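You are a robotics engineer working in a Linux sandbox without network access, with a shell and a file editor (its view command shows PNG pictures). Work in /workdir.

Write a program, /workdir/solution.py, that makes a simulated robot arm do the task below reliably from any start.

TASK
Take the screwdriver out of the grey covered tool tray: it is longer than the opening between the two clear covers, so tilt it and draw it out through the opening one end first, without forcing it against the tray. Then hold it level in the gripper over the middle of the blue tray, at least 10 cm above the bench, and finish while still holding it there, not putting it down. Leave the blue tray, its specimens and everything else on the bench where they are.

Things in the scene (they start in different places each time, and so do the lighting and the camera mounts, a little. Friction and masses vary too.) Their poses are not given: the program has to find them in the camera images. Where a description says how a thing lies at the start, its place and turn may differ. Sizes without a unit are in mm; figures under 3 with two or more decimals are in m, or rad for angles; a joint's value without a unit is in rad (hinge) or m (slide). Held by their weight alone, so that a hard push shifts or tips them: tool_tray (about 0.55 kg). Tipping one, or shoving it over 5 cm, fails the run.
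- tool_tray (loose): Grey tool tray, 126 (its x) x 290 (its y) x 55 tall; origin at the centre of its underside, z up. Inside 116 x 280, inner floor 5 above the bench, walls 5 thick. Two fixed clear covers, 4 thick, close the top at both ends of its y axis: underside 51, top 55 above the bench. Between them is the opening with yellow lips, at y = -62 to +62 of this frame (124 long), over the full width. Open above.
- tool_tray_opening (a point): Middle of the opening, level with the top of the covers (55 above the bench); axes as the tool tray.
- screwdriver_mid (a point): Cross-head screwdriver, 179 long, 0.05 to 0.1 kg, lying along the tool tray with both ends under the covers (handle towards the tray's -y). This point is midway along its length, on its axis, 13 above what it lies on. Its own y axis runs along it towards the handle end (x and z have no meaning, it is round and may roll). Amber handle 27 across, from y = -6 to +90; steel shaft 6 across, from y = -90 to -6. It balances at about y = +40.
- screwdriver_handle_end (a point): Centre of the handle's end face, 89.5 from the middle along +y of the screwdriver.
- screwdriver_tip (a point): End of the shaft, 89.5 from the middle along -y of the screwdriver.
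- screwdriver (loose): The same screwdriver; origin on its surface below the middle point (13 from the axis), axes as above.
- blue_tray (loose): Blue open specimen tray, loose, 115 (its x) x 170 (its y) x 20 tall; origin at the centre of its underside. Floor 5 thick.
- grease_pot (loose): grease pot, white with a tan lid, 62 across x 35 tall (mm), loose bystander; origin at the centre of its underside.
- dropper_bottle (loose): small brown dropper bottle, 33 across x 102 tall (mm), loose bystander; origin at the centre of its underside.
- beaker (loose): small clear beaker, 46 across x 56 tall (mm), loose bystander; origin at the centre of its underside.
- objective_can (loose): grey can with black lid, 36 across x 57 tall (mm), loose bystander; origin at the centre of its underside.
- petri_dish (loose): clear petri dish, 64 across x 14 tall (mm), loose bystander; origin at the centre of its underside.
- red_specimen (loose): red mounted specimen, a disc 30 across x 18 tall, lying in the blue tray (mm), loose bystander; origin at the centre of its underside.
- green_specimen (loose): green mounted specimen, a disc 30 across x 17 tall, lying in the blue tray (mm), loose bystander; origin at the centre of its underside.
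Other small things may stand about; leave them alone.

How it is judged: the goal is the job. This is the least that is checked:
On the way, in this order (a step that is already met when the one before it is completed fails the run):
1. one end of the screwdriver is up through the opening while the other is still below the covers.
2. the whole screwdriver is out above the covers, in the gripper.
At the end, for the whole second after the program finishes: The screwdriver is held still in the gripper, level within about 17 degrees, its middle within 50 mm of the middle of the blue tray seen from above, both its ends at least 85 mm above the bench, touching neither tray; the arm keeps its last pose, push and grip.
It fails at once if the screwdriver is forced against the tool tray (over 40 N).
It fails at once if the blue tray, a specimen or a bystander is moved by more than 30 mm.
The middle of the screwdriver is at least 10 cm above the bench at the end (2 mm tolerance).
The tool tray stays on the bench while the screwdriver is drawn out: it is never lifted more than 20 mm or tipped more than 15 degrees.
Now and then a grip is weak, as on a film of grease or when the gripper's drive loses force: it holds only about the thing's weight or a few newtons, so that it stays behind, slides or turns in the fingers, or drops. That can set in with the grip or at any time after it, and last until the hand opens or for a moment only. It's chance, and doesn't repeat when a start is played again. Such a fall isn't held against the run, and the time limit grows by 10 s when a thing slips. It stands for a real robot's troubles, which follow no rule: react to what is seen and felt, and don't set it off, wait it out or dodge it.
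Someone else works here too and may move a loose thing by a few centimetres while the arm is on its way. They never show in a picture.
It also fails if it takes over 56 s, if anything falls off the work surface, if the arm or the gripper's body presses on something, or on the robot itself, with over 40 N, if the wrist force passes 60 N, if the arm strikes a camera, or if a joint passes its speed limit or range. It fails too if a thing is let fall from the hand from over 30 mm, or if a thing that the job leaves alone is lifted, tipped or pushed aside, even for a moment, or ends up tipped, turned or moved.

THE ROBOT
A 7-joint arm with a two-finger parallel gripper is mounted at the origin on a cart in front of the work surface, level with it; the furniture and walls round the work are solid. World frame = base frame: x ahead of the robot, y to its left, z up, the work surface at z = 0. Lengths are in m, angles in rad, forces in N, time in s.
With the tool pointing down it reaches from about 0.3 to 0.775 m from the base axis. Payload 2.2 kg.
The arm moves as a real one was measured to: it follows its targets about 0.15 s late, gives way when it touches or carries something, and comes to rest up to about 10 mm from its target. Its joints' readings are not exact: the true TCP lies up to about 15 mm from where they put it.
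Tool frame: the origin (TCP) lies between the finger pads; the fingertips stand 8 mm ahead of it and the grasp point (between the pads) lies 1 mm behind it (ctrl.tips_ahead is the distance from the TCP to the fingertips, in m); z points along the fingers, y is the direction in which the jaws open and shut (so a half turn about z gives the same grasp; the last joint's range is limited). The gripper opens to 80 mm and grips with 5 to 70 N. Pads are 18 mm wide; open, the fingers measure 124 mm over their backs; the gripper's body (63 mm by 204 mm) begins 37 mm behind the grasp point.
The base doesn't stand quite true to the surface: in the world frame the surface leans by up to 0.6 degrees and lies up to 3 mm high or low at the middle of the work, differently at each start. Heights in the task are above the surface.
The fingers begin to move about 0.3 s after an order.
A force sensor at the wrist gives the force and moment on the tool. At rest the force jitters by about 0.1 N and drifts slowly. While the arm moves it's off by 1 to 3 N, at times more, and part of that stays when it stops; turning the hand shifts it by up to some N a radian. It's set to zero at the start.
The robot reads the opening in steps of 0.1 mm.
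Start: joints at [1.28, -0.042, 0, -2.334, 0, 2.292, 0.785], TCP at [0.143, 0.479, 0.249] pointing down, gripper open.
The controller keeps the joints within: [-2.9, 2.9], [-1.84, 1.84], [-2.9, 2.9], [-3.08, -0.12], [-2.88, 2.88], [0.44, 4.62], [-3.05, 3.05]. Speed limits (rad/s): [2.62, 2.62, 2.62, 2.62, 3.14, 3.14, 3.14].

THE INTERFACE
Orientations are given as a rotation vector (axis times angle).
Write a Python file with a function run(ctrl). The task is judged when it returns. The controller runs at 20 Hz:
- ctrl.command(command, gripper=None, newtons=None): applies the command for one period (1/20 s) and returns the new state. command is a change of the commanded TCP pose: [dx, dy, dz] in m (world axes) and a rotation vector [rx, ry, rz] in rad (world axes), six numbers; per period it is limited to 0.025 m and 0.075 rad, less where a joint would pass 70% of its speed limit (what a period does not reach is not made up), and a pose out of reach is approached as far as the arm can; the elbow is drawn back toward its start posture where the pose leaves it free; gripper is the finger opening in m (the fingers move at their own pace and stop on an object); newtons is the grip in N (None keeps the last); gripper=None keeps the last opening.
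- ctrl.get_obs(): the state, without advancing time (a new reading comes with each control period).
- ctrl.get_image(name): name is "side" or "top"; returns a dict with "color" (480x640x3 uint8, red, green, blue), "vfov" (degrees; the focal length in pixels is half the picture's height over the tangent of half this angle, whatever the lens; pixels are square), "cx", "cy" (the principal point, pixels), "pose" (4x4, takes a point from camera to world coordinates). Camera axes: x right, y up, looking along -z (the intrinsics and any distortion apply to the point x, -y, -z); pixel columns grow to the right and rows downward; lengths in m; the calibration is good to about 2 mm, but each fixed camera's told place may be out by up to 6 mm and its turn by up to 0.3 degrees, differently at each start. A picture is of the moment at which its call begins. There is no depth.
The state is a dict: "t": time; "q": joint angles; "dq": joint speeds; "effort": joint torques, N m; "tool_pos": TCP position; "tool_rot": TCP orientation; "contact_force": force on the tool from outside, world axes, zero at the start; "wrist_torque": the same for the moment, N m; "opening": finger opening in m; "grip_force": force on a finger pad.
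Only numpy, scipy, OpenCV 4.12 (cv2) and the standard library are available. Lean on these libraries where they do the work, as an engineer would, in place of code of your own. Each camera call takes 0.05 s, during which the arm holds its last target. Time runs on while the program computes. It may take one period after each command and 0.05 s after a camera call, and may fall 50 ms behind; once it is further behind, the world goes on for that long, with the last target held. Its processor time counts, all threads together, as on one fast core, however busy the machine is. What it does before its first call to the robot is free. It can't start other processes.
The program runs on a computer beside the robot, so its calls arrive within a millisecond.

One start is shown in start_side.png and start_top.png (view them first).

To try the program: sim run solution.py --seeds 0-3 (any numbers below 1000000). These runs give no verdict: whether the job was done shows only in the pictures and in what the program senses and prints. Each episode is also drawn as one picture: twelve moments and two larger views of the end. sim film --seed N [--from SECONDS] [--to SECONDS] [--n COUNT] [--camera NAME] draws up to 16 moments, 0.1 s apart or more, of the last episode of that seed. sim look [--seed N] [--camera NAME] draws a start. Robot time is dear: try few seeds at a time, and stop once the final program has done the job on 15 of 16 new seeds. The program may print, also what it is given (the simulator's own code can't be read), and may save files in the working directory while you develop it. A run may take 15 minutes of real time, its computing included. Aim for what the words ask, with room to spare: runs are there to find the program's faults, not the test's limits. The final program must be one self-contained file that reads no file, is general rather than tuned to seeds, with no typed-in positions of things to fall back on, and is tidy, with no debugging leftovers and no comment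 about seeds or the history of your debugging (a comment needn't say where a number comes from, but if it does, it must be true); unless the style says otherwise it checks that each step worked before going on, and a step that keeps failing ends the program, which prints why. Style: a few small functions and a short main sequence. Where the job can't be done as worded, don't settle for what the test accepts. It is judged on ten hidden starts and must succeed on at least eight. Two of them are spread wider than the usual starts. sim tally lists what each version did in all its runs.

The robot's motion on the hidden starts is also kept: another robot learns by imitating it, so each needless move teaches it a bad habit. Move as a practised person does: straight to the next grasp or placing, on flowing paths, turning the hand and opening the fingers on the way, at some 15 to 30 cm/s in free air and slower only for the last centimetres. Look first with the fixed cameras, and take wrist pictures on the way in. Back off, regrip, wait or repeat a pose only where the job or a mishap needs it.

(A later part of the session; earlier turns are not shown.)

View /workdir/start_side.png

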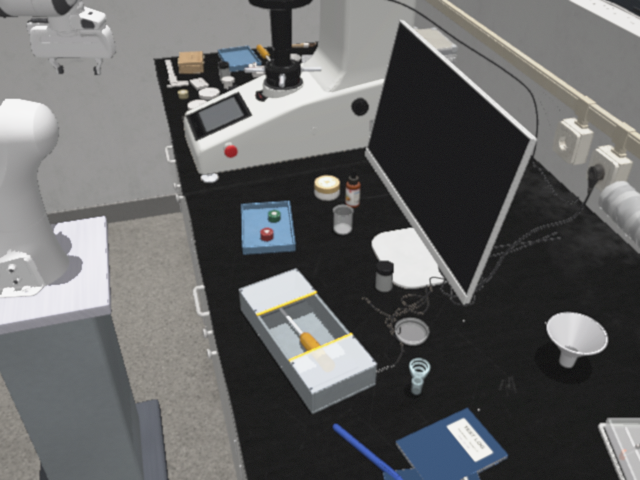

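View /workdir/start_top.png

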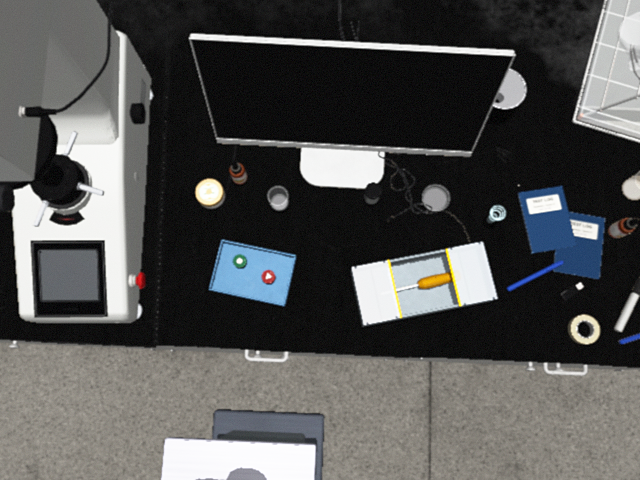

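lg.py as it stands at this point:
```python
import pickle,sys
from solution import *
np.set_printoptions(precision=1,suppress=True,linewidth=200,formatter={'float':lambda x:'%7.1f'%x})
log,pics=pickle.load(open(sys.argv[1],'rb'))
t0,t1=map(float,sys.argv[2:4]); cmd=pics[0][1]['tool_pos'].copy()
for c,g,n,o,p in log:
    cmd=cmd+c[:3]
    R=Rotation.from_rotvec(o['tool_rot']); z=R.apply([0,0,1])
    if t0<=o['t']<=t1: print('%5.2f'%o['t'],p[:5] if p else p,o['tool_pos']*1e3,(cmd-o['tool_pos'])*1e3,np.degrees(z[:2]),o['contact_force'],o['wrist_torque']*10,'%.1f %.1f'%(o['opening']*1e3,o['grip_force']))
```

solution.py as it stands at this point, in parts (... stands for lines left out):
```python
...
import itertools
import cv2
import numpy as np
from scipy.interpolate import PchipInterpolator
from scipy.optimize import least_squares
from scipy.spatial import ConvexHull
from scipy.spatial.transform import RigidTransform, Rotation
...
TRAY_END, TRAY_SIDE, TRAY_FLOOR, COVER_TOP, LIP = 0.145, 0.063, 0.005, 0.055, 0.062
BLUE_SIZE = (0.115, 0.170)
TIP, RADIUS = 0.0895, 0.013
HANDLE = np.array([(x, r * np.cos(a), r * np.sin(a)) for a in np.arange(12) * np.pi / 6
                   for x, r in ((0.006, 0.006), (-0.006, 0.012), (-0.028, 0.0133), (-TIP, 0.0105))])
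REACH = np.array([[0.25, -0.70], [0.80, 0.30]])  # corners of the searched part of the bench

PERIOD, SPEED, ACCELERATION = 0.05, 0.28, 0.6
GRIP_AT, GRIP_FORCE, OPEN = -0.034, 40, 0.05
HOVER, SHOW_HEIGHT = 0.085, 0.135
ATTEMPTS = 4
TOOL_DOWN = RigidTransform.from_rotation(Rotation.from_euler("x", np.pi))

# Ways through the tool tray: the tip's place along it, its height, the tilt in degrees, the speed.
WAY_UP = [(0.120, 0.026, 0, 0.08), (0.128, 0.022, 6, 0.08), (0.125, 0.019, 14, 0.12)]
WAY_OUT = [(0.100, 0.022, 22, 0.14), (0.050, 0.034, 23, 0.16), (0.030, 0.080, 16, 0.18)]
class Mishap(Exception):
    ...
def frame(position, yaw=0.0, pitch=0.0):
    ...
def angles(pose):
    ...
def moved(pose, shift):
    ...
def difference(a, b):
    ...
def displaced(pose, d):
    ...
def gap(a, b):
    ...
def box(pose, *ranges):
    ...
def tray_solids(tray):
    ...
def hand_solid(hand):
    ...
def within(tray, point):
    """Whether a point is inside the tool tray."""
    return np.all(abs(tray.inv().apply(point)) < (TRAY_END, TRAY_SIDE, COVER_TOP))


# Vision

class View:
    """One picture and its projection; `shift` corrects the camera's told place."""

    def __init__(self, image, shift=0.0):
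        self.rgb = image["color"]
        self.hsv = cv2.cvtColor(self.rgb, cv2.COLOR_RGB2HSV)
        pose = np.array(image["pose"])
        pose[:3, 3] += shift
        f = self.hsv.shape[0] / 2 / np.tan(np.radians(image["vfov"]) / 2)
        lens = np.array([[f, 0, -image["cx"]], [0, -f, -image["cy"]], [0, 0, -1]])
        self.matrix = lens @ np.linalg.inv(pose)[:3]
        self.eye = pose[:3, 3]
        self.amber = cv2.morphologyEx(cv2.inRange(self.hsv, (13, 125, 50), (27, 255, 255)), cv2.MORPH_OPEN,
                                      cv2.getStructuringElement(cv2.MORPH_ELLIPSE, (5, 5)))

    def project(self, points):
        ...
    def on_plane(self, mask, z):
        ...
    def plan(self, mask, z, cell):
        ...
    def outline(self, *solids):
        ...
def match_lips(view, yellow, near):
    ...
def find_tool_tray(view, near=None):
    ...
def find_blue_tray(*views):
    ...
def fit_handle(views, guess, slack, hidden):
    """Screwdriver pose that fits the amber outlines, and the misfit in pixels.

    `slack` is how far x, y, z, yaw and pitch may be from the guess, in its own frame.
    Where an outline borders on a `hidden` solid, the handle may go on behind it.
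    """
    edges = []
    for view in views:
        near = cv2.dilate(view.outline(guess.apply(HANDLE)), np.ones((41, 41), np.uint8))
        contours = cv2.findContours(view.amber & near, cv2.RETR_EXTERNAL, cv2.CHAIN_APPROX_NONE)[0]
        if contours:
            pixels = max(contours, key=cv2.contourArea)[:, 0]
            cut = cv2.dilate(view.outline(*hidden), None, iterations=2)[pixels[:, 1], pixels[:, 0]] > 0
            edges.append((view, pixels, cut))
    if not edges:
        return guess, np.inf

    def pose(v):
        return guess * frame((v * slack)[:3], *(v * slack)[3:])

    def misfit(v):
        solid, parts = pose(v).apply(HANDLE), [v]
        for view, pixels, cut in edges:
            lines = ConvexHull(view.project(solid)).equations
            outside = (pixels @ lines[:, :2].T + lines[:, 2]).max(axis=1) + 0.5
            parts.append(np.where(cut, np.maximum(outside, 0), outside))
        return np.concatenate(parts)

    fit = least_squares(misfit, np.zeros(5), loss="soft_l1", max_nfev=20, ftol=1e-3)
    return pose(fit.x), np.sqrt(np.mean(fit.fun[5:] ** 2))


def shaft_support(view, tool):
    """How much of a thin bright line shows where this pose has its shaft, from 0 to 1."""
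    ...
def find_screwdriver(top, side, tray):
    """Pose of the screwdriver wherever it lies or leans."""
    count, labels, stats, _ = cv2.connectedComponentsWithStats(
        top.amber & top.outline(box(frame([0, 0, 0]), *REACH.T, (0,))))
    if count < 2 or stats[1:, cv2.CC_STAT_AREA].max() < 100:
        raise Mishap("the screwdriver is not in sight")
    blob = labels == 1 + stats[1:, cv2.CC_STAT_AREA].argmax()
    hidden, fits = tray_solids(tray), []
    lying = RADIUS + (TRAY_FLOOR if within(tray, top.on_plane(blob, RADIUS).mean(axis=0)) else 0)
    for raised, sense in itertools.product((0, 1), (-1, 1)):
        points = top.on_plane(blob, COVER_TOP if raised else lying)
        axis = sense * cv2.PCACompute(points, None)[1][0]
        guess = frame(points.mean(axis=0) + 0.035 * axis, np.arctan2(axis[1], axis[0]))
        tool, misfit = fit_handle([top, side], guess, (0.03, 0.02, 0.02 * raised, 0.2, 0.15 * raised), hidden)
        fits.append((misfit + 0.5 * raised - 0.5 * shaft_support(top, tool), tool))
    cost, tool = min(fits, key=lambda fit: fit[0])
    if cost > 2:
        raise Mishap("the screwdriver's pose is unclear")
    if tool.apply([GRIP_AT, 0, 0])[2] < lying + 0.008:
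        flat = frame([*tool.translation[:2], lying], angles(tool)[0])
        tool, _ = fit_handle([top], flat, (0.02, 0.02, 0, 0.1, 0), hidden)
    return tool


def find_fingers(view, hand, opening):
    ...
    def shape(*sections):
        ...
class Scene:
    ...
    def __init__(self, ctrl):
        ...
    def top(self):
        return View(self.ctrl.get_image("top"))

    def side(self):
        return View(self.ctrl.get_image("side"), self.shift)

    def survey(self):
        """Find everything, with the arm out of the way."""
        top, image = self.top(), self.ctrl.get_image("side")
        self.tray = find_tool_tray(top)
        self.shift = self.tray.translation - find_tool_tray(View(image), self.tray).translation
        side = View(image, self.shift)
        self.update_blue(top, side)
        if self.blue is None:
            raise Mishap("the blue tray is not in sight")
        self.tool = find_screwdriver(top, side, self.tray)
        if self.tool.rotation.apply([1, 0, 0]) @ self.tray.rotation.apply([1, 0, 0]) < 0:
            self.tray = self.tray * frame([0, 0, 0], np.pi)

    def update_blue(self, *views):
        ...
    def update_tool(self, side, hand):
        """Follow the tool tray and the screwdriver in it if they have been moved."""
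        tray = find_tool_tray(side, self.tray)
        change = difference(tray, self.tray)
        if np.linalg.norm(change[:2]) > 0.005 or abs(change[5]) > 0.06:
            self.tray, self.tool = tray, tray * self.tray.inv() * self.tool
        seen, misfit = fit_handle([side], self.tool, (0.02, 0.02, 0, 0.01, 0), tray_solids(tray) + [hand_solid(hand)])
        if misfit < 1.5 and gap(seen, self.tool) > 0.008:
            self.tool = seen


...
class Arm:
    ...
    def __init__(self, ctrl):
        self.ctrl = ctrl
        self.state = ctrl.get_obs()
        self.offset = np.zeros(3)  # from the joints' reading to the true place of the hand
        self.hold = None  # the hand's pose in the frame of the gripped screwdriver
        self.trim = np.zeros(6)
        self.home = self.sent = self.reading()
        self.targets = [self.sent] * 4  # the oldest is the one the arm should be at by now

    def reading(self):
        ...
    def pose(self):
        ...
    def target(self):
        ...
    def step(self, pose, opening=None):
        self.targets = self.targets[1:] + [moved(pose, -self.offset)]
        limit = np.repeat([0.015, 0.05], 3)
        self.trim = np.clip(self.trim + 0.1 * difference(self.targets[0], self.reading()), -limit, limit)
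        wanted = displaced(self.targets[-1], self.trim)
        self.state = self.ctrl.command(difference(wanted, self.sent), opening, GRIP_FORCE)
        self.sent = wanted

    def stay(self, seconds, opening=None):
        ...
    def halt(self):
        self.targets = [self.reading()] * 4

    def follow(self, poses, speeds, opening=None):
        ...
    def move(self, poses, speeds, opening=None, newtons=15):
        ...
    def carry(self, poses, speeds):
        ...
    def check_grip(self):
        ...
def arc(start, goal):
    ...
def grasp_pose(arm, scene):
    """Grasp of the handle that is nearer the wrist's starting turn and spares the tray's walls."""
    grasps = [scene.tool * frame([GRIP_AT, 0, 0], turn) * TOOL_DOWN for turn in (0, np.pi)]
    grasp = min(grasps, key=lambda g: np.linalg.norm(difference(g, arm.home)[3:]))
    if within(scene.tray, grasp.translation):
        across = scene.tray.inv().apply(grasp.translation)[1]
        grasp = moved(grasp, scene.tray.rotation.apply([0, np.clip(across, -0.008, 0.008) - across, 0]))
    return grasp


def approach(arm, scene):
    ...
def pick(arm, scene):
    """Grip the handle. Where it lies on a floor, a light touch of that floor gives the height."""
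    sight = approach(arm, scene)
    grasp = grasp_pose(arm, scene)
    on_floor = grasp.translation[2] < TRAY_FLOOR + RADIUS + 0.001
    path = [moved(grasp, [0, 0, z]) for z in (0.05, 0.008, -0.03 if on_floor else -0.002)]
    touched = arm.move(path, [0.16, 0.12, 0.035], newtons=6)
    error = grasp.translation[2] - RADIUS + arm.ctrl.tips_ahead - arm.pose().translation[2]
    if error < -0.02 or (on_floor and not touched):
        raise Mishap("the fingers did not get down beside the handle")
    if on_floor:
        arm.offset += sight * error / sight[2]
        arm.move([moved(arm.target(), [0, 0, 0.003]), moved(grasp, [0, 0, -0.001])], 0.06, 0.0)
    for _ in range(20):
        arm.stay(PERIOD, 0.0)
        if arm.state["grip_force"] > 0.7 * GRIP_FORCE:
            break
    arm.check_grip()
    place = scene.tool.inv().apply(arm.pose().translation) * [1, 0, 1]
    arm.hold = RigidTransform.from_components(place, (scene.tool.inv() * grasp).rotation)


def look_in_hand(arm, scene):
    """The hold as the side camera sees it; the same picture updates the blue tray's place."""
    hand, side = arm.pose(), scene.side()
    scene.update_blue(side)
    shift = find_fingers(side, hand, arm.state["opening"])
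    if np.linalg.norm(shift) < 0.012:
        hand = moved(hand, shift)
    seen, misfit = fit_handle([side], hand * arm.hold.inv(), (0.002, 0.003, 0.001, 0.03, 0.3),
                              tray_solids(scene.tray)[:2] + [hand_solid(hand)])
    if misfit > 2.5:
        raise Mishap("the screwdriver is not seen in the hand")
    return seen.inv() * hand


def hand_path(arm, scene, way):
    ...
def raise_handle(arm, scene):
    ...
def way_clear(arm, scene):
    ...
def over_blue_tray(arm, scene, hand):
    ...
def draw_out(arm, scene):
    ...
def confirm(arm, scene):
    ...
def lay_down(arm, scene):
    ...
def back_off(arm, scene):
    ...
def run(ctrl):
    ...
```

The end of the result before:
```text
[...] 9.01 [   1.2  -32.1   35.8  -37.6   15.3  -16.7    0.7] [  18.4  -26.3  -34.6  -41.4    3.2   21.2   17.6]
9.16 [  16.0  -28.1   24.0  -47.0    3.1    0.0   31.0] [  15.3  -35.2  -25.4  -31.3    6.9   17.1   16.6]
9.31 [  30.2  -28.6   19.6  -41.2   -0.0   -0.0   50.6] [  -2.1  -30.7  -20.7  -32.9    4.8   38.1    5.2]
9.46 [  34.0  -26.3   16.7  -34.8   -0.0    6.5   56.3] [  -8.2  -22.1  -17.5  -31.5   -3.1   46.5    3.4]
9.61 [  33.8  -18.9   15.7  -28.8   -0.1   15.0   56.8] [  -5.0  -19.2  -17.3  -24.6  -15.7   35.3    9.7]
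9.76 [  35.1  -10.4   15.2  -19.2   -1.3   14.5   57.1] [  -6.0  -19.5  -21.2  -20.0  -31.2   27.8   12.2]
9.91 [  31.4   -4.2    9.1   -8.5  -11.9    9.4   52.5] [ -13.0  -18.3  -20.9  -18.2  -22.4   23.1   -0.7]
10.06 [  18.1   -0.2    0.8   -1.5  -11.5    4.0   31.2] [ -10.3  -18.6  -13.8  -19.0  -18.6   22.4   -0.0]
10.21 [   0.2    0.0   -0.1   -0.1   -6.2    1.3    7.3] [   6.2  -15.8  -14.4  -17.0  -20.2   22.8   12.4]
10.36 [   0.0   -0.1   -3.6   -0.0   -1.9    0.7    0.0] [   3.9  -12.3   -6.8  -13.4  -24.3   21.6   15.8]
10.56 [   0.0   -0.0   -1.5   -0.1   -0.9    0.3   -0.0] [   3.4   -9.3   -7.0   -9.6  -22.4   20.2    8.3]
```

```bash
cd /workdir; cat > t10.py <<'E'
import pickle,sys
from solution import *
out=[]
for a in sys.argv[1:]:
    f,t=a.split('@');log,pics=pickle.load(open(f,'rb'))
    n,o,im=min([p for p in pics if p[0]=='side'],key=lambda p:abs(p[1]['t']-float(t)))
    v=View(im);H=RigidTransform.from_components(o['tool_pos'],Rotation.from_rotvec(o['tool_rot']))
    sh=find_fingers(v,H,o['opening']);H=moved(H,sh);print(o['t'],sh)
    W=35;sc=6;u,w=v.project(H.translation).astype(int)
    c=cv2.resize(im['color'][w-W:w+W,u-W:u+W,::-1],None,fx=sc,fy=sc,interpolation=cv2.INTER_CUBIC)
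    m=cv2.resize(v.amber[w-W:w+W,u-W:u+W],None,fx=sc,fy=sc,interpolation=0)
    cv2.drawContours(c,cv2.findContours(m,0,1)[0],-1,(0,255,0))
    tr=lambda p:((v.project(p)-[u-W,w-W]+.5)*sc).astype(np.int32);op=o['opening']
    for P in [box(H, (-0.009, 0.009), (s * op / 2, s * (op / 2 + 0.006)), (-0.009, 0.009)) for s in (-1, 1)]+[hand_solid(H)]:
        cv2.polylines(c,[cv2.convexHull(tr(P))],True,(255,0,0))
    out.append(c)
while len(out)%4: out.append(out[0]*0)
cv2.imwrite('z.png',np.vstack([np.hstack(out[i:i+4]) for i in range(0,len(out),4)]))
E
python3 t10.py dev/r_075219_1474.pk@14.3 dev/r_075248_1517.pk@6.3 dev/r_075248_1517.pk@14.7 dev/r_075248_1517.pk@17.4 dev/r_075219_1476.pk@5.7 dev/r_075229_1475.pk@14.2 dev/r_075310_1520.pk@15.1 dev/r_075241_1533.pk@6.1
```

View /workdir/z.png

```text
14.275 [-0.00823405 -0.00096883 -0.00348244]
6.2583 [-0.00239149 -0.0042148  -0.00629362]
14.7417 [-0.00226681 -0.00520056 -0.00759066]
17.4417 [-0.00042199 -0.00437966 -0.00462766]
5.7333 [0.00059746 0.0004127  0.00071941]
14.25 [-7.18331081e-03  9.97073504e-04 -5.15801345e-05]
15.1417 [-0.0096815   0.0018741  -0.00088975]
6.125 [-0.00865889  0.00362861  0.00276178]
```

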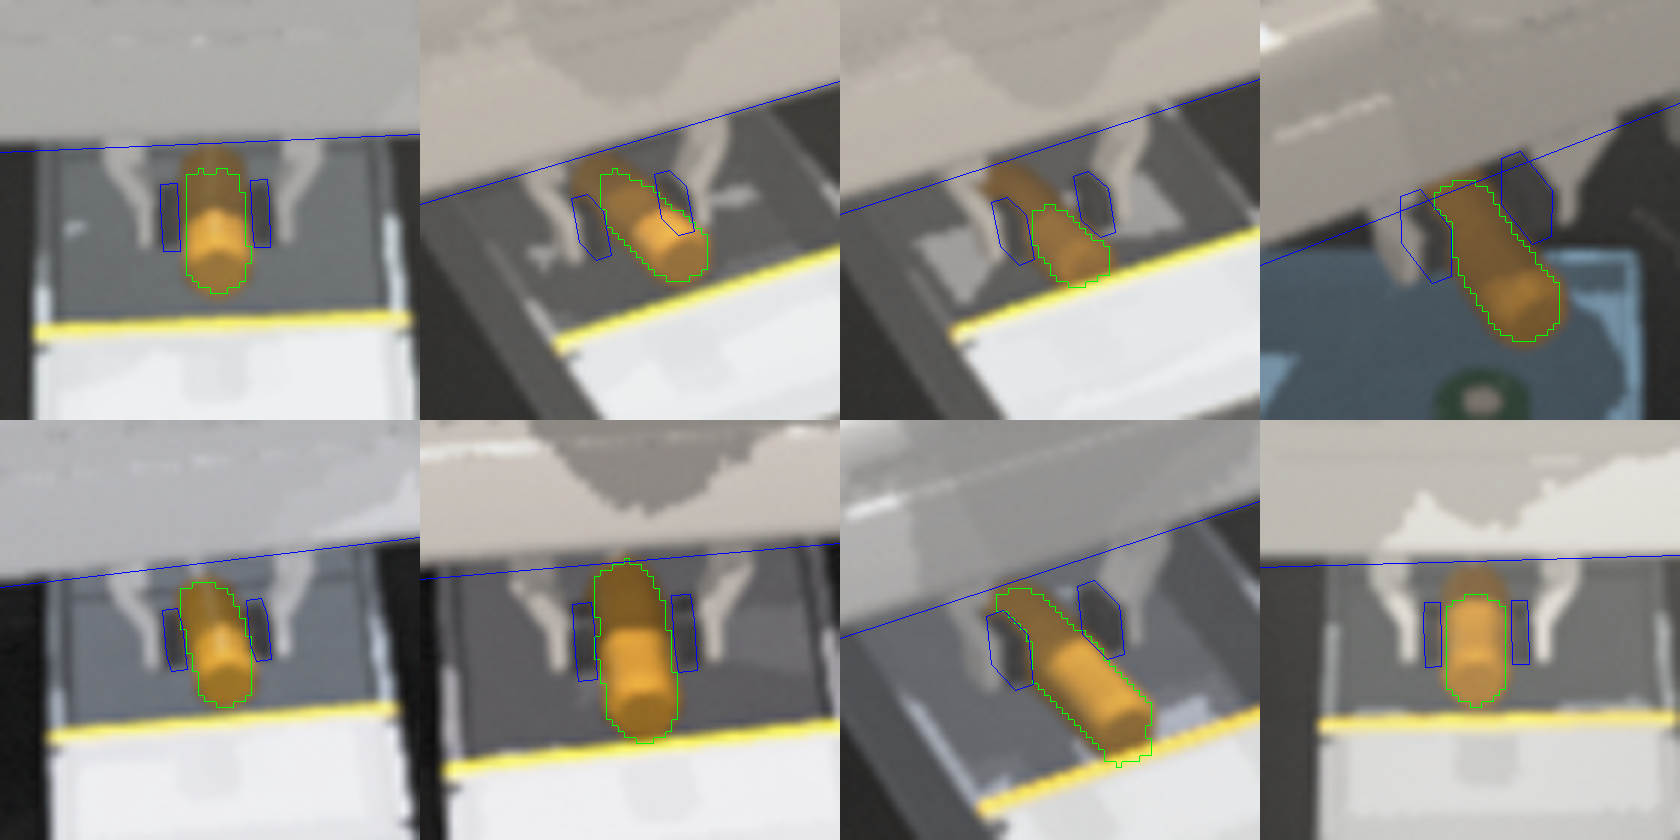

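```bash
cd /workdir; python3 - <<'E'
s=open('solution.py').read()
def rep(a,b):
    global s
    assert s.count(a)==1,(a,s.count(a)); s=s.replace(a,b)
rep('''    def __init__(self, image, shift=0.0):''','''    def __init__(self, image, saturation, shift=0.0):''')
rep('''"""One picture and its projection; `shift` corrects the camera's told place."""''','''"""One picture, its projection and its amber pixels; `shift` corrects the camera's told place."""''')
rep("(13, 125, 50), (27, 255, 255)","(11, saturation, 50), (27, 255, 255)")
rep('View(self.ctrl.get_image("top"))','View(self.ctrl.get_image("top"), TOP_AMBER)')
rep('View(self.ctrl.get_image("side"), self.shift)','View(self.ctrl.get_image("side"), SIDE_AMBER, self.shift)')
rep('View(image), self.tray','View(image, SIDE_AMBER), self.tray')
rep('View(image, self.shift)','View(image, SIDE_AMBER, self.shift)')
rep("PERIOD, SPEED,","TOP_AMBER, SIDE_AMBER = 130, 88  # least saturation of the handle; the side camera is paler\n\nPERIOD, SPEED,")
rep("bench\n\nTOP_AMBER","bench\nTOP_AMBER")
rep("parts.append(np.where(cut, np.maximum(outside, 0), outside))","parts.append(np.arcsinh(np.where(cut, np.maximum(outside, 0), outside)))")
rep('np.zeros(5), loss="soft_l1", max_nfev','np.zeros(5), max_nfev')
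rep("if misfit > 2.5:","if misfit > 1.5:")
rep("if misfit < 1.5 and","if misfit < 1 and")
rep("if cost > 2:","if cost > 1.7:")
rep("[self.sent] * 4","[self.sent] * 5")
rep('''        self.targets = [self.reading()] * 4
''','''        """Stop where the arm is, and stop bearing down."""
        self.targets = [self.reading()] * 5
        self.slack = DEAD_BAND
''')
rep('''        self.trim = np.zeros(6)
''','''        self.trim = np.zeros(6)
        self.slack = 0.0  # lead in height that takes up the joints' friction
''')
rep('''        wanted = displaced(self.targets[-1], self.trim)
''','''        rise = self.targets[-1].translation[2] - self.targets[-2].translation[2]
        self.slack = np.clip(self.slack + 3 * rise, -DEAD_BAND, DEAD_BAND)
        wanted = moved(displaced(self.targets[-1], self.trim), [0, 0, self.slack])
''')
rep("PERIOD, SPEED, ACCELERATION = 0.05, 0.28, 0.6","PERIOD, SPEED, ACCELERATION, DEAD_BAND = 0.05, 0.28, 0.6, 0.005")
rep("np.clip(across, -0.008, 0.008) - across","-0.55 * across")
rep("-0.034, 40, 0.05","-0.034, 40, 0.049")
a=s.index("    sight = approach(arm, scene)"); b=s.index("    for _ in range(20):")
s=s[:a]+'''    on_floor = scene.tool.apply([GRIP_AT, 0, 0])[2] < TRAY_FLOOR + RADIUS + 0.001
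    if on_floor:
        arm.offset = np.zeros(3)
    sight = approach(arm, scene)
    grasp = grasp_pose(arm, scene)
    path = [moved(grasp, [0, 0, z]) for z in (0.05, 0.014, -0.025 if on_floor else -0.002)]
    touched = arm.move(path, [0.16, 0.13, 0.035], newtons=5)
    error = grasp.translation[2] - RADIUS + arm.ctrl.tips_ahead - arm.pose().translation[2]
    if error < -0.015 or (on_floor and not touched):
        raise Mishap("the fingers did not get down beside the handle")
    if on_floor:
        arm.offset += sight * error / sight[2]
        arm.move([moved(arm.target(), [0, 0, 0.003]), moved(grasp, [0, 0, -0.001])], 0.06, 0.0)
'''+s[b:]
open('solution.py','w').write(s)
E
sed -i 's/View(im)/View(im,SIDE_AMBER)/' t10.py
python3 t10.py dev/r_075219_1474.pk@14.3 dev/r_075248_1517.pk@6.3 dev/r_075248_1517.pk@14.7 dev/r_075248_1517.pk@17.4 dev/r_075219_1476.pk@5.7 dev/r_075229_1475.pk@14.2 dev/r_075310_1520.pk@15.1 dev/r_075241_1533.pk@6.1 dev/r_075219_1474.pk@3.5 dev/r_075248_1517.pk@3.3 dev/r_075310_1520.pk@4.2  dev/r_075241_1533.pk@3.2 >/dev/null; sim run h.py --seeds 4,5,6,9
```

View /workdir/z.png

```text
seed 4: ran (10.66 s, 0.16 s of it while the program computed)
  peaks (forces smoothed over 0.04 s; joint_speed as a share of its limit): {'wrist_N': 9.84, 'joint_speed': 0.5}
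  printed:
      0.0 survey [ 489.8 -114.6    0.    76.3   -0. ] tool [ 5.5 -0.5 18.  -0.6 -0. ] blue [ 584.5 -402.6]
      3.5 approach [ 489.8 -114.6    0.    76.3   -0. ] tool [ 5.5 -0.5 18.  -0.6 -0. ] off [-10.4  -1.4  -4.4]
      5.5 pick off [-9.2  5.2 -9.5] hold [-35.8   0.    0.9] open 26.2
      6.5 look_in_hand [-0.4  0.2 -0.3  0.3  0.3] gap 0.6 tool [498.4 -73.3  39.4  76.9  11.9] blue [ 584.5 -402.6]
      9.2 look_in_hand [ 1.3  0.2  0.1 -0.6  0.2] gap 1.9 tool [ 593.3 -401.   131.7   75.8   -1.3] blue [ 584.5 -402.6]
    Done: the screwdriver is held level over the blue tray.
      carried: max F 3.8, opening 26.2..26.7 WEAK 8.1-8.2 s, 7.8 N
    /workdir/dev/r_075634_1782.pk
seed 5: ran (11.72 s, 0.17 s of it while the program computed)
  peaks (forces smoothed over 0.04 s; joint_speed as a share of its limit): {'wrist_N': 14.33, 'joint_speed': 0.4}
  printed:
      0.0 survey [ 431.4 -252.6    0.    82.9   -0. ] tool [ 1.7 -5.3 18.   0.3 -0. ] blue [629.8  29.7]
      4.0 approach [ 431.4 -252.6    0.    82.9   -0. ] tool [ 1.7 -5.3 18.   0.3 -0. ] off [-4.5  0.2 -0.5]
      6.0 pick off [-3.9  4.4 -4. ] hold [-31.9   0.   -0.3] open 26.2
      7.1 look_in_hand [ 1.2 -0.3  0.7 -0.4 -2.4] gap 3.5 tool [ 435.4 -211.6   39.6   82.3   10. ] blue [629.8  29.7]
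     10.2 look_in_hand [ 1.4 -0.7  0.8 -0.9 -2.5] gap 3.8 tool [633.3  27.7 133.9  81.2  -3.1] blue [629.8  29.7]
    Done: the screwdriver is held level over the blue tray.
      carried: max F 3.9, opening 26.2..26.2 
    /workdir/dev/r_075633_1781.pk
seed 6: ran (10.73 s, 0.13 s of it while the program computed)
  peaks (forces smoothed over 0.04 s; joint_speed as a share of its limit): {'wrist_N': 7.96, 'joint_speed': 0.59}
  printed:
      0.0 survey [441.6  48.6   0.   86.1  -0. ] tool [-8.6  5.2 18.  -3.7 -0. ] blue [ 531.5 -371.7]
      2.9 approach [441.6  48.6   0.   86.1  -0. ] tool [-8.6  5.2 18.  -3.7 -0. ] off [-4.7 -3.5 -6.4]
      4.9 pick off [-4.3  0.4 -8.9] hold [-28.8   0.   -0.6] open 26.2
      6.2 look_in_hand [-0.3  0.2 -0.2 -0.1 -1.3] gap 2.3 tool [441.5  90.9  41.   86.3  10.8] blue [ 531.5 -371.7]
      9.2 look_in_hand [-0.2  0.2  0.  -0.3  3.7] gap 5.9 tool [ 539.2 -370.2  130.3   85.9    2.3] blue [ 531.5 -371.7]
    Done: the screwdriver is held level over the blue tray.
      carried: max F 5.2, opening 26.2..26.2 
    /workdir/dev/r_075634_1783.pk
seed 9: ran (12.16 s, 0.16 s of it while the program computed)
  peaks (forces smoothed over 0.04 s; joint_speed as a share of its limit): {'wrist_N': 13.4, 'joint_speed': 0.3}
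  printed:
      0.0 survey [ 547.3 -309.1    0.    98.7   -0. ] tool [-2.4  1.6 18.  -2.9 -0. ] blue [459.1  47.4]
      4.3 approach [ 547.3 -309.1    0.    98.7   -0. ] tool [-2.4  1.6 18.  -2.9 -0. ] off [ 2.7 -1.2 -0.5]
      6.3 pick off [ 5.  7. -8.] hold [-38.6   0.    2.8] open 26.2
      7.4 look_in_hand [ 0.2 -1.   0.  -2.4  1.9] gap 4.1 tool [ 540.9 -267.3   39.6   96.4   13.8] blue [459.1  47.4]
     10.7 look_in_hand [ 0.6 -1.4  0.4 -1.1  0.2] gap 1.7 tool [457.3  45.8 137.7  96.9   0.2] blue [459.1  47.4]
    Done: the screwdriver is held level over the blue tray.
      carried: max F 3.6, opening 26.2..26.2 
    /workdir/dev/r_075636_1784.pk
seed 4 drawn, picture: /workdir/pics/film_30_4.png
seed 5 drawn, picture: /workdir/pics/film_30_5.png
seed 6 drawn, picture: /workdir/pics/film_30_6.png
seed 9 drawn, picture: /workdir/pics/film_30_9.png
4 run
```

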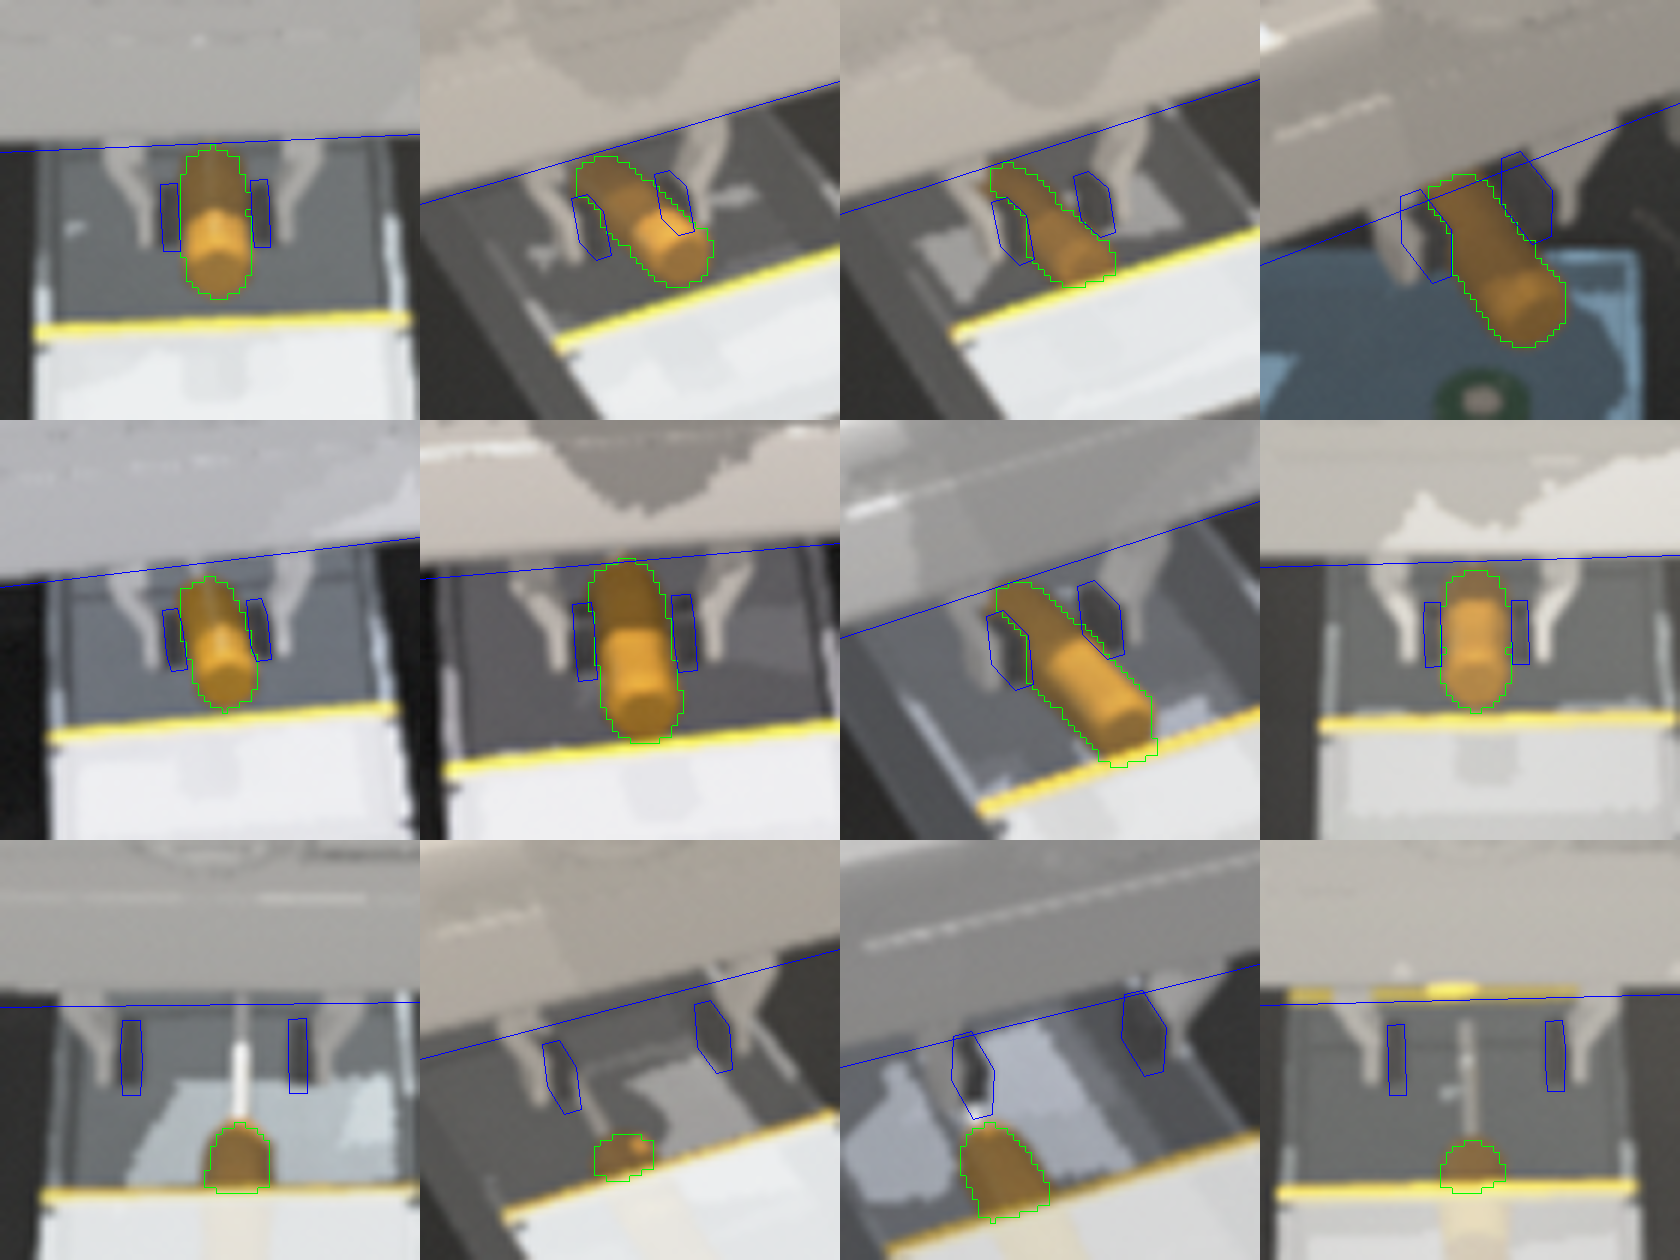

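```bash
cd /workdir; cat > t11.py <<'E'
import pickle,glob
from solution import *
out=[]
for f in sorted(glob.glob('dev/r_0745*.pk')):
    log,pics,snaps=pickle.load(open(f,'rb'))
    for name,i,off,k in snaps[3:5]:
        n,o,im=pics[i+1]; v=View(im,130)
        H=RigidTransform.from_components(o['tool_pos']+off,Rotation.from_rotvec(o['tool_rot']))
        W=40;sc=8;u,w=v.project(H.translation).astype(int)
        c=cv2.resize(im['color'][w-W:w+W,u-W:u+W,::-1],None,fx=sc,fy=sc,interpolation=cv2.INTER_CUBIC)
        tr=lambda p:((v.project(p)-[u-W,w-W]+.5)*sc).astype(np.int32);op=o['opening']
        for P in [box(H, (-0.009, 0.009), (s * op / 2, s * (op / 2 + 0.006)), (-0.009, 0.008)) for s in (-1, 1)]:
            cv2.polylines(c,[cv2.convexHull(tr(P))],True,(255,0,0))
        out.append(c)
cv2.imwrite('z.png',np.vstack([np.hstack(out[0::2]),np.hstack(out[1::2])]))
E
python3 t11.py; python3 lg.py dev/r_075636_1784.pk 5.0 7.5
```

View /workdir/z.png

```text
 5.01 pick [  547.7  -341.1    42.2] [    4.7    -7.0   -11.4] [   -0.3     1.1] [    0.1    -0.5    -1.7] [   -0.8     0.1    -0.0] 49.0 0.0
 5.06 pick [  547.4  -341.3    36.3] [    5.1    -7.2    -7.2] [   -0.2     0.9] [    0.2     0.3    -1.2] [   -0.8     0.2    -0.1] 49.0 0.0
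 5.11 pick [  547.2  -341.5    31.9] [    5.5    -7.2    -4.3] [   -0.2     0.7] [   -0.1     0.2    -0.4] [   -0.8     0.3     0.1] 49.0 0.0
 5.16 pick [  547.2  -341.9    29.1] [    5.6    -7.1    -3.1] [   -0.1     0.5] [   -0.3    -0.5    -0.8] [   -0.7     0.2     0.1] 49.0 0.0
 5.21 pick [  547.4  -342.2    27.7] [    5.5    -6.9    -3.2] [    0.0     0.3] [    0.0    -0.0    -0.4] [   -0.9     0.2    -0.1] 49.0 0.0
 5.26 pick [  547.7  -342.6    27.3] [    5.3    -6.7    -4.2] [    0.1     0.3] [   -0.2    -0.3    -0.5] [   -0.8     0.1     0.1] 49.0 0.0
 5.31 pick [  548.0  -343.0    27.2] [    5.2    -6.5    -5.7] [    0.2     0.2] [    0.2    -0.2    -0.6] [   -0.6     0.2    -0.0] 49.0 0.0
 5.36 pick [  548.1  -343.2    27.0] [    5.1    -6.4    -7.3] [    0.2     0.2] [    0.3    -0.0     0.2] [   -0.7     0.1    -0.1] 49.0 0.0
 5.41 pick [  548.1  -343.3    26.4] [    5.1    -6.4    -8.7] [    0.3     0.2] [    0.6    -0.2     0.4] [   -0.7     0.2    -0.0] 49.0 0.0
 5.46 pick [  548.0  -343.3    25.4] [    5.3    -6.4    -9.7] [    0.2     0.2] [    0.6    -0.4     0.3] [   -0.6     0.2    -0.1] 49.0 0.0
 5.51 pick [  547.9  -343.3    23.8] [    5.5    -6.5   -10.3] [    0.2     0.2] [   -0.5     0.3     0.6] [   -0.7     0.2    -0.0] 49.0 0.0
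 5.56 pick [  547.7  -343.3    21.9] [    5.7    -6.7   -10.5] [    0.2     0.2] [    0.1    -0.1     0.0] [   -0.7     0.1    -0.0] 49.0 0.0
 5.61 pick [  548.0  -343.5    21.1] [    5.5    -6.5   -11.9] [    0.2     0.1] [   -0.3    -0.2     4.1] [   -1.1     2.4    -0.1] 49.0 1.6
 5.66 pick [  548.1  -343.6    21.0] [    5.5    -6.4   -13.9] [    0.1     0.0] [   -3.5     2.1     9.5] [    3.8    10.0    -0.7] 49.0 4.6
 5.71 pick [  548.1  -343.7    20.9] [    5.0    -6.0     8.6] [    0.1     0.0] [   -3.6     2.2    12.5] [    4.8    12.2    -0.8] 49.0 6.2
 5.76 pick [  548.3  -343.9    21.1] [    4.7    -5.7    10.4] [    0.1    -0.0] [   -3.0     2.5     6.8] [    4.9     9.2    -0.6] 49.0 3.5
 5.81 pick [  549.4  -344.7    22.2] [    3.3    -6.6    10.2] [    0.1    -0.2] [   -0.4     0.3    -0.9] [   -0.5     0.5     0.0] 49.0 0.0
 5.86 pick [  551.1  -346.0    24.1] [    0.8    -8.1     8.4] [    0.3    -0.4] [    0.6     0.3    -1.0] [   -0.4    -0.1     0.0] 49.0 0.0
 5.91 pick [  552.6  -347.5    26.4] [   -1.5    -8.9     5.9] [    0.5    -0.5] [    0.1     0.4     0.1] [   -0.1    -0.5     0.0] 49.0 0.0
 5.96 pick [  553.2  -349.5    28.3] [   -2.8    -7.9     3.7] [    0.7    -0.7] [    0.9     0.5     0.1] [   -0.1    -0.4    -0.1] 49.0 0.0
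 6.01 pick [  552.8  -351.8    29.5] [   -3.0    -5.2     2.2] [    0.7    -0.8] [    0.9     0.3     0.1] [   -0.3    -0.2    -0.0] 46.9 0.0
 6.06 pick [  551.8  -354.1    29.8] [   -2.6    -2.6     1.4] [    0.8    -0.8] [    0.9    -0.4     0.0] [   -0.9    -0.1    -0.1] 42.8 0.0
 6.11 pick [  550.6  -355.8    29.6] [   -1.9    -0.6     1.1] [    0.7    -0.8] [   -0.3    -0.6    -0.5] [   -0.8     0.8    -0.2] 38.2 0.0
 6.16 pick [  549.8  -356.7    29.3] [   -1.6     0.7     1.0] [    0.7    -0.7] [   -0.4    -0.6     0.2] [   -1.0     1.5    -0.1] 33.3 0.5
 6.21 pick [  549.5  -356.8    29.0] [   -1.6     1.3     0.9] [    0.7    -0.7] [   -0.5    -0.2    -0.1] [   -0.7     1.1    -0.0] 28.3 0.1
 6.26 pick [  549.5  -356.6    28.8] [   -1.9     1.6     0.6] [    0.7    -0.6] [   -0.1    -0.8     2.3] [   -2.5     0.7     0.0] 26.2 40.0
 6.31 raise [  549.6  -356.5    28.8] [   -2.3     1.9     1.0] [    0.7    -0.6] [   -0.3    -0.9     3.2] [   -2.7     0.8    -0.1] 26.2 40.0
 6.36 raise [  549.6  -356.4    28.8] [   -2.7     2.2     2.8] [    0.7    -0.6] [   -0.4    -1.0     3.1] [   -2.7     1.0    -0.0] 26.2 40.0
 6.41 raise [  549.7  -356.2    28.8] [   -3.1     2.5     4.9] [    0.7    -0.6] [   -0.4    -0.8     2.0] [   -2.4     1.0     0.1] 26.2 40.0
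 6.46 raise [  550.0  -355.9    28.9] [   -4.0     5.2     6.3] [    0.7    -0.6] [   -0.1    -0.7     0.8] [   -1.6     0.8    -0.0] 26.2 40.0
 6.51 raise [  550.3  -355.3    28.9] [   -5.0     8.7     6.8] [    0.7    -0.6] [    0.6    -0.0    -0.4] [   -1.1     0.7    -0.1] 26.2 40.0
 6.56 raise [  550.9  -354.1    28.9] [   -6.3    11.6     7.3] [    0.7    -0.5] [    0.3     0.1    -0.4] [   -1.6     0.4    -0.0] 26.2 40.0
 6.61 raise [  551.3  -352.0    28.9] [   -7.6    13.4     7.9] [    0.7    -0.5] [    0.2    -0.5    -1.1] [   -1.9     0.1     0.0] 26.2 40.0
 6.66 raise [  551.5  -348.7    28.9] [   -8.6    14.2     8.7] [    0.6    -0.3] [   -0.4     0.6    -0.1] [   -1.7     0.0    -0.0] 26.2 40.0
 6.71 raise [  551.4  -344.6    29.0] [   -9.6    14.2     9.5] [    0.5    -0.2] [    0.6    -0.3    -1.0] [   -1.3    -0.0    -0.0] 26.2 40.0
 6.76 raise [  551.1  -340.2    29.3] [  -10.2    13.9    10.4] [    0.3     0.0] [    0.4    -0.3    -1.4] [   -0.6    -0.0     0.0] 26.2 40.0
 6.81 raise [  550.3  -335.7    29.8] [  -10.5    13.2    11.9] [    0.2     0.2] [    0.2     0.3    -0.8] [   -0.6    -0.0     0.0] 26.2 40.0
 6.86 raise [  549.4  -331.3    30.5] [  -10.5    11.7    13.4] [    0.1     0.4] [    0.3     0.2    -1.2] [   -0.5     0.1     0.0] 26.2 40.0
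 6.91 raise [  548.2  -327.3    31.8] [  -10.2     9.7    14.3] [   -0.1     0.6] [    0.4     0.2    -1.4] [   -0.3    -0.1     0.0] 26.2 40.0
 6.96 raise [  546.8  -323.9    33.7] [   -9.4     7.9    14.5] [   -0.3     0.5] [   -0.1    -0.4    -1.0] [   -0.3    -0.2     0.0] 26.2 40.0
 7.01 raise [  545.3  -321.2    36.1] [   -8.5     6.4    14.1] [   -0.4     0.2] [   -0.9     0.1    -0.8] [   -0.8     0.6    -0.1] 26.2 40.0
 7.06 raise [  544.5  -318.7    38.9] [   -8.0     4.5    13.6] [   -0.4    -0.3] [    0.3    -0.3    -0.9] [   -0.5     0.1    -0.0] 26.2 40.0
 7.11 raise [  544.0  -316.5    41.6] [   -7.7     2.5    13.7] [   -0.3    -1.2] [    0.5    -0.5    -1.9] [   -0.0     0.0     0.1] 26.2 40.0
 7.16 raise [  543.5  -314.7    44.1] [   -7.3     0.9    14.5] [   -0.1    -2.3] [    0.3    -0.9    -1.0] [    0.5    -0.1     0.1] 26.2 40.0
 7.21 raise [  542.9  -313.6    46.5] [   -6.9    -0.3    15.5] [    0.1    -3.7] [    0.6    -0.6    -0.6] [    0.9     0.1     0.1] 26.2 40.0
 7.26 raise [  542.3  -313.1    48.9] [   -6.4    -0.9    15.7] [    0.3    -5.3] [   -0.5    -0.4    -1.5] [    1.1     0.1     0.1] 26.2 40.0
 7.31 raise [  541.8  -313.0    51.4] [   -5.9    -1.1    15.0] [    0.5    -7.1] [   -0.6    -1.0    -1.1] [    1.4     0.3     0.0] 26.2 40.0
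 7.36 raise [  541.3  -312.8    53.9] [   -5.4    -1.6    13.4] [    0.7    -8.9] [   -0.1    -1.3    -0.7] [    1.7     0.4    -0.0] 26.2 40.0
 7.41 raise [  541.0  -312.2    56.3] [   -5.0    -2.4    11.3] [    0.9   -10.5] [   -0.3    -0.1    -0.6] [    2.2     0.3    -0.1] 26.2 40.0
```

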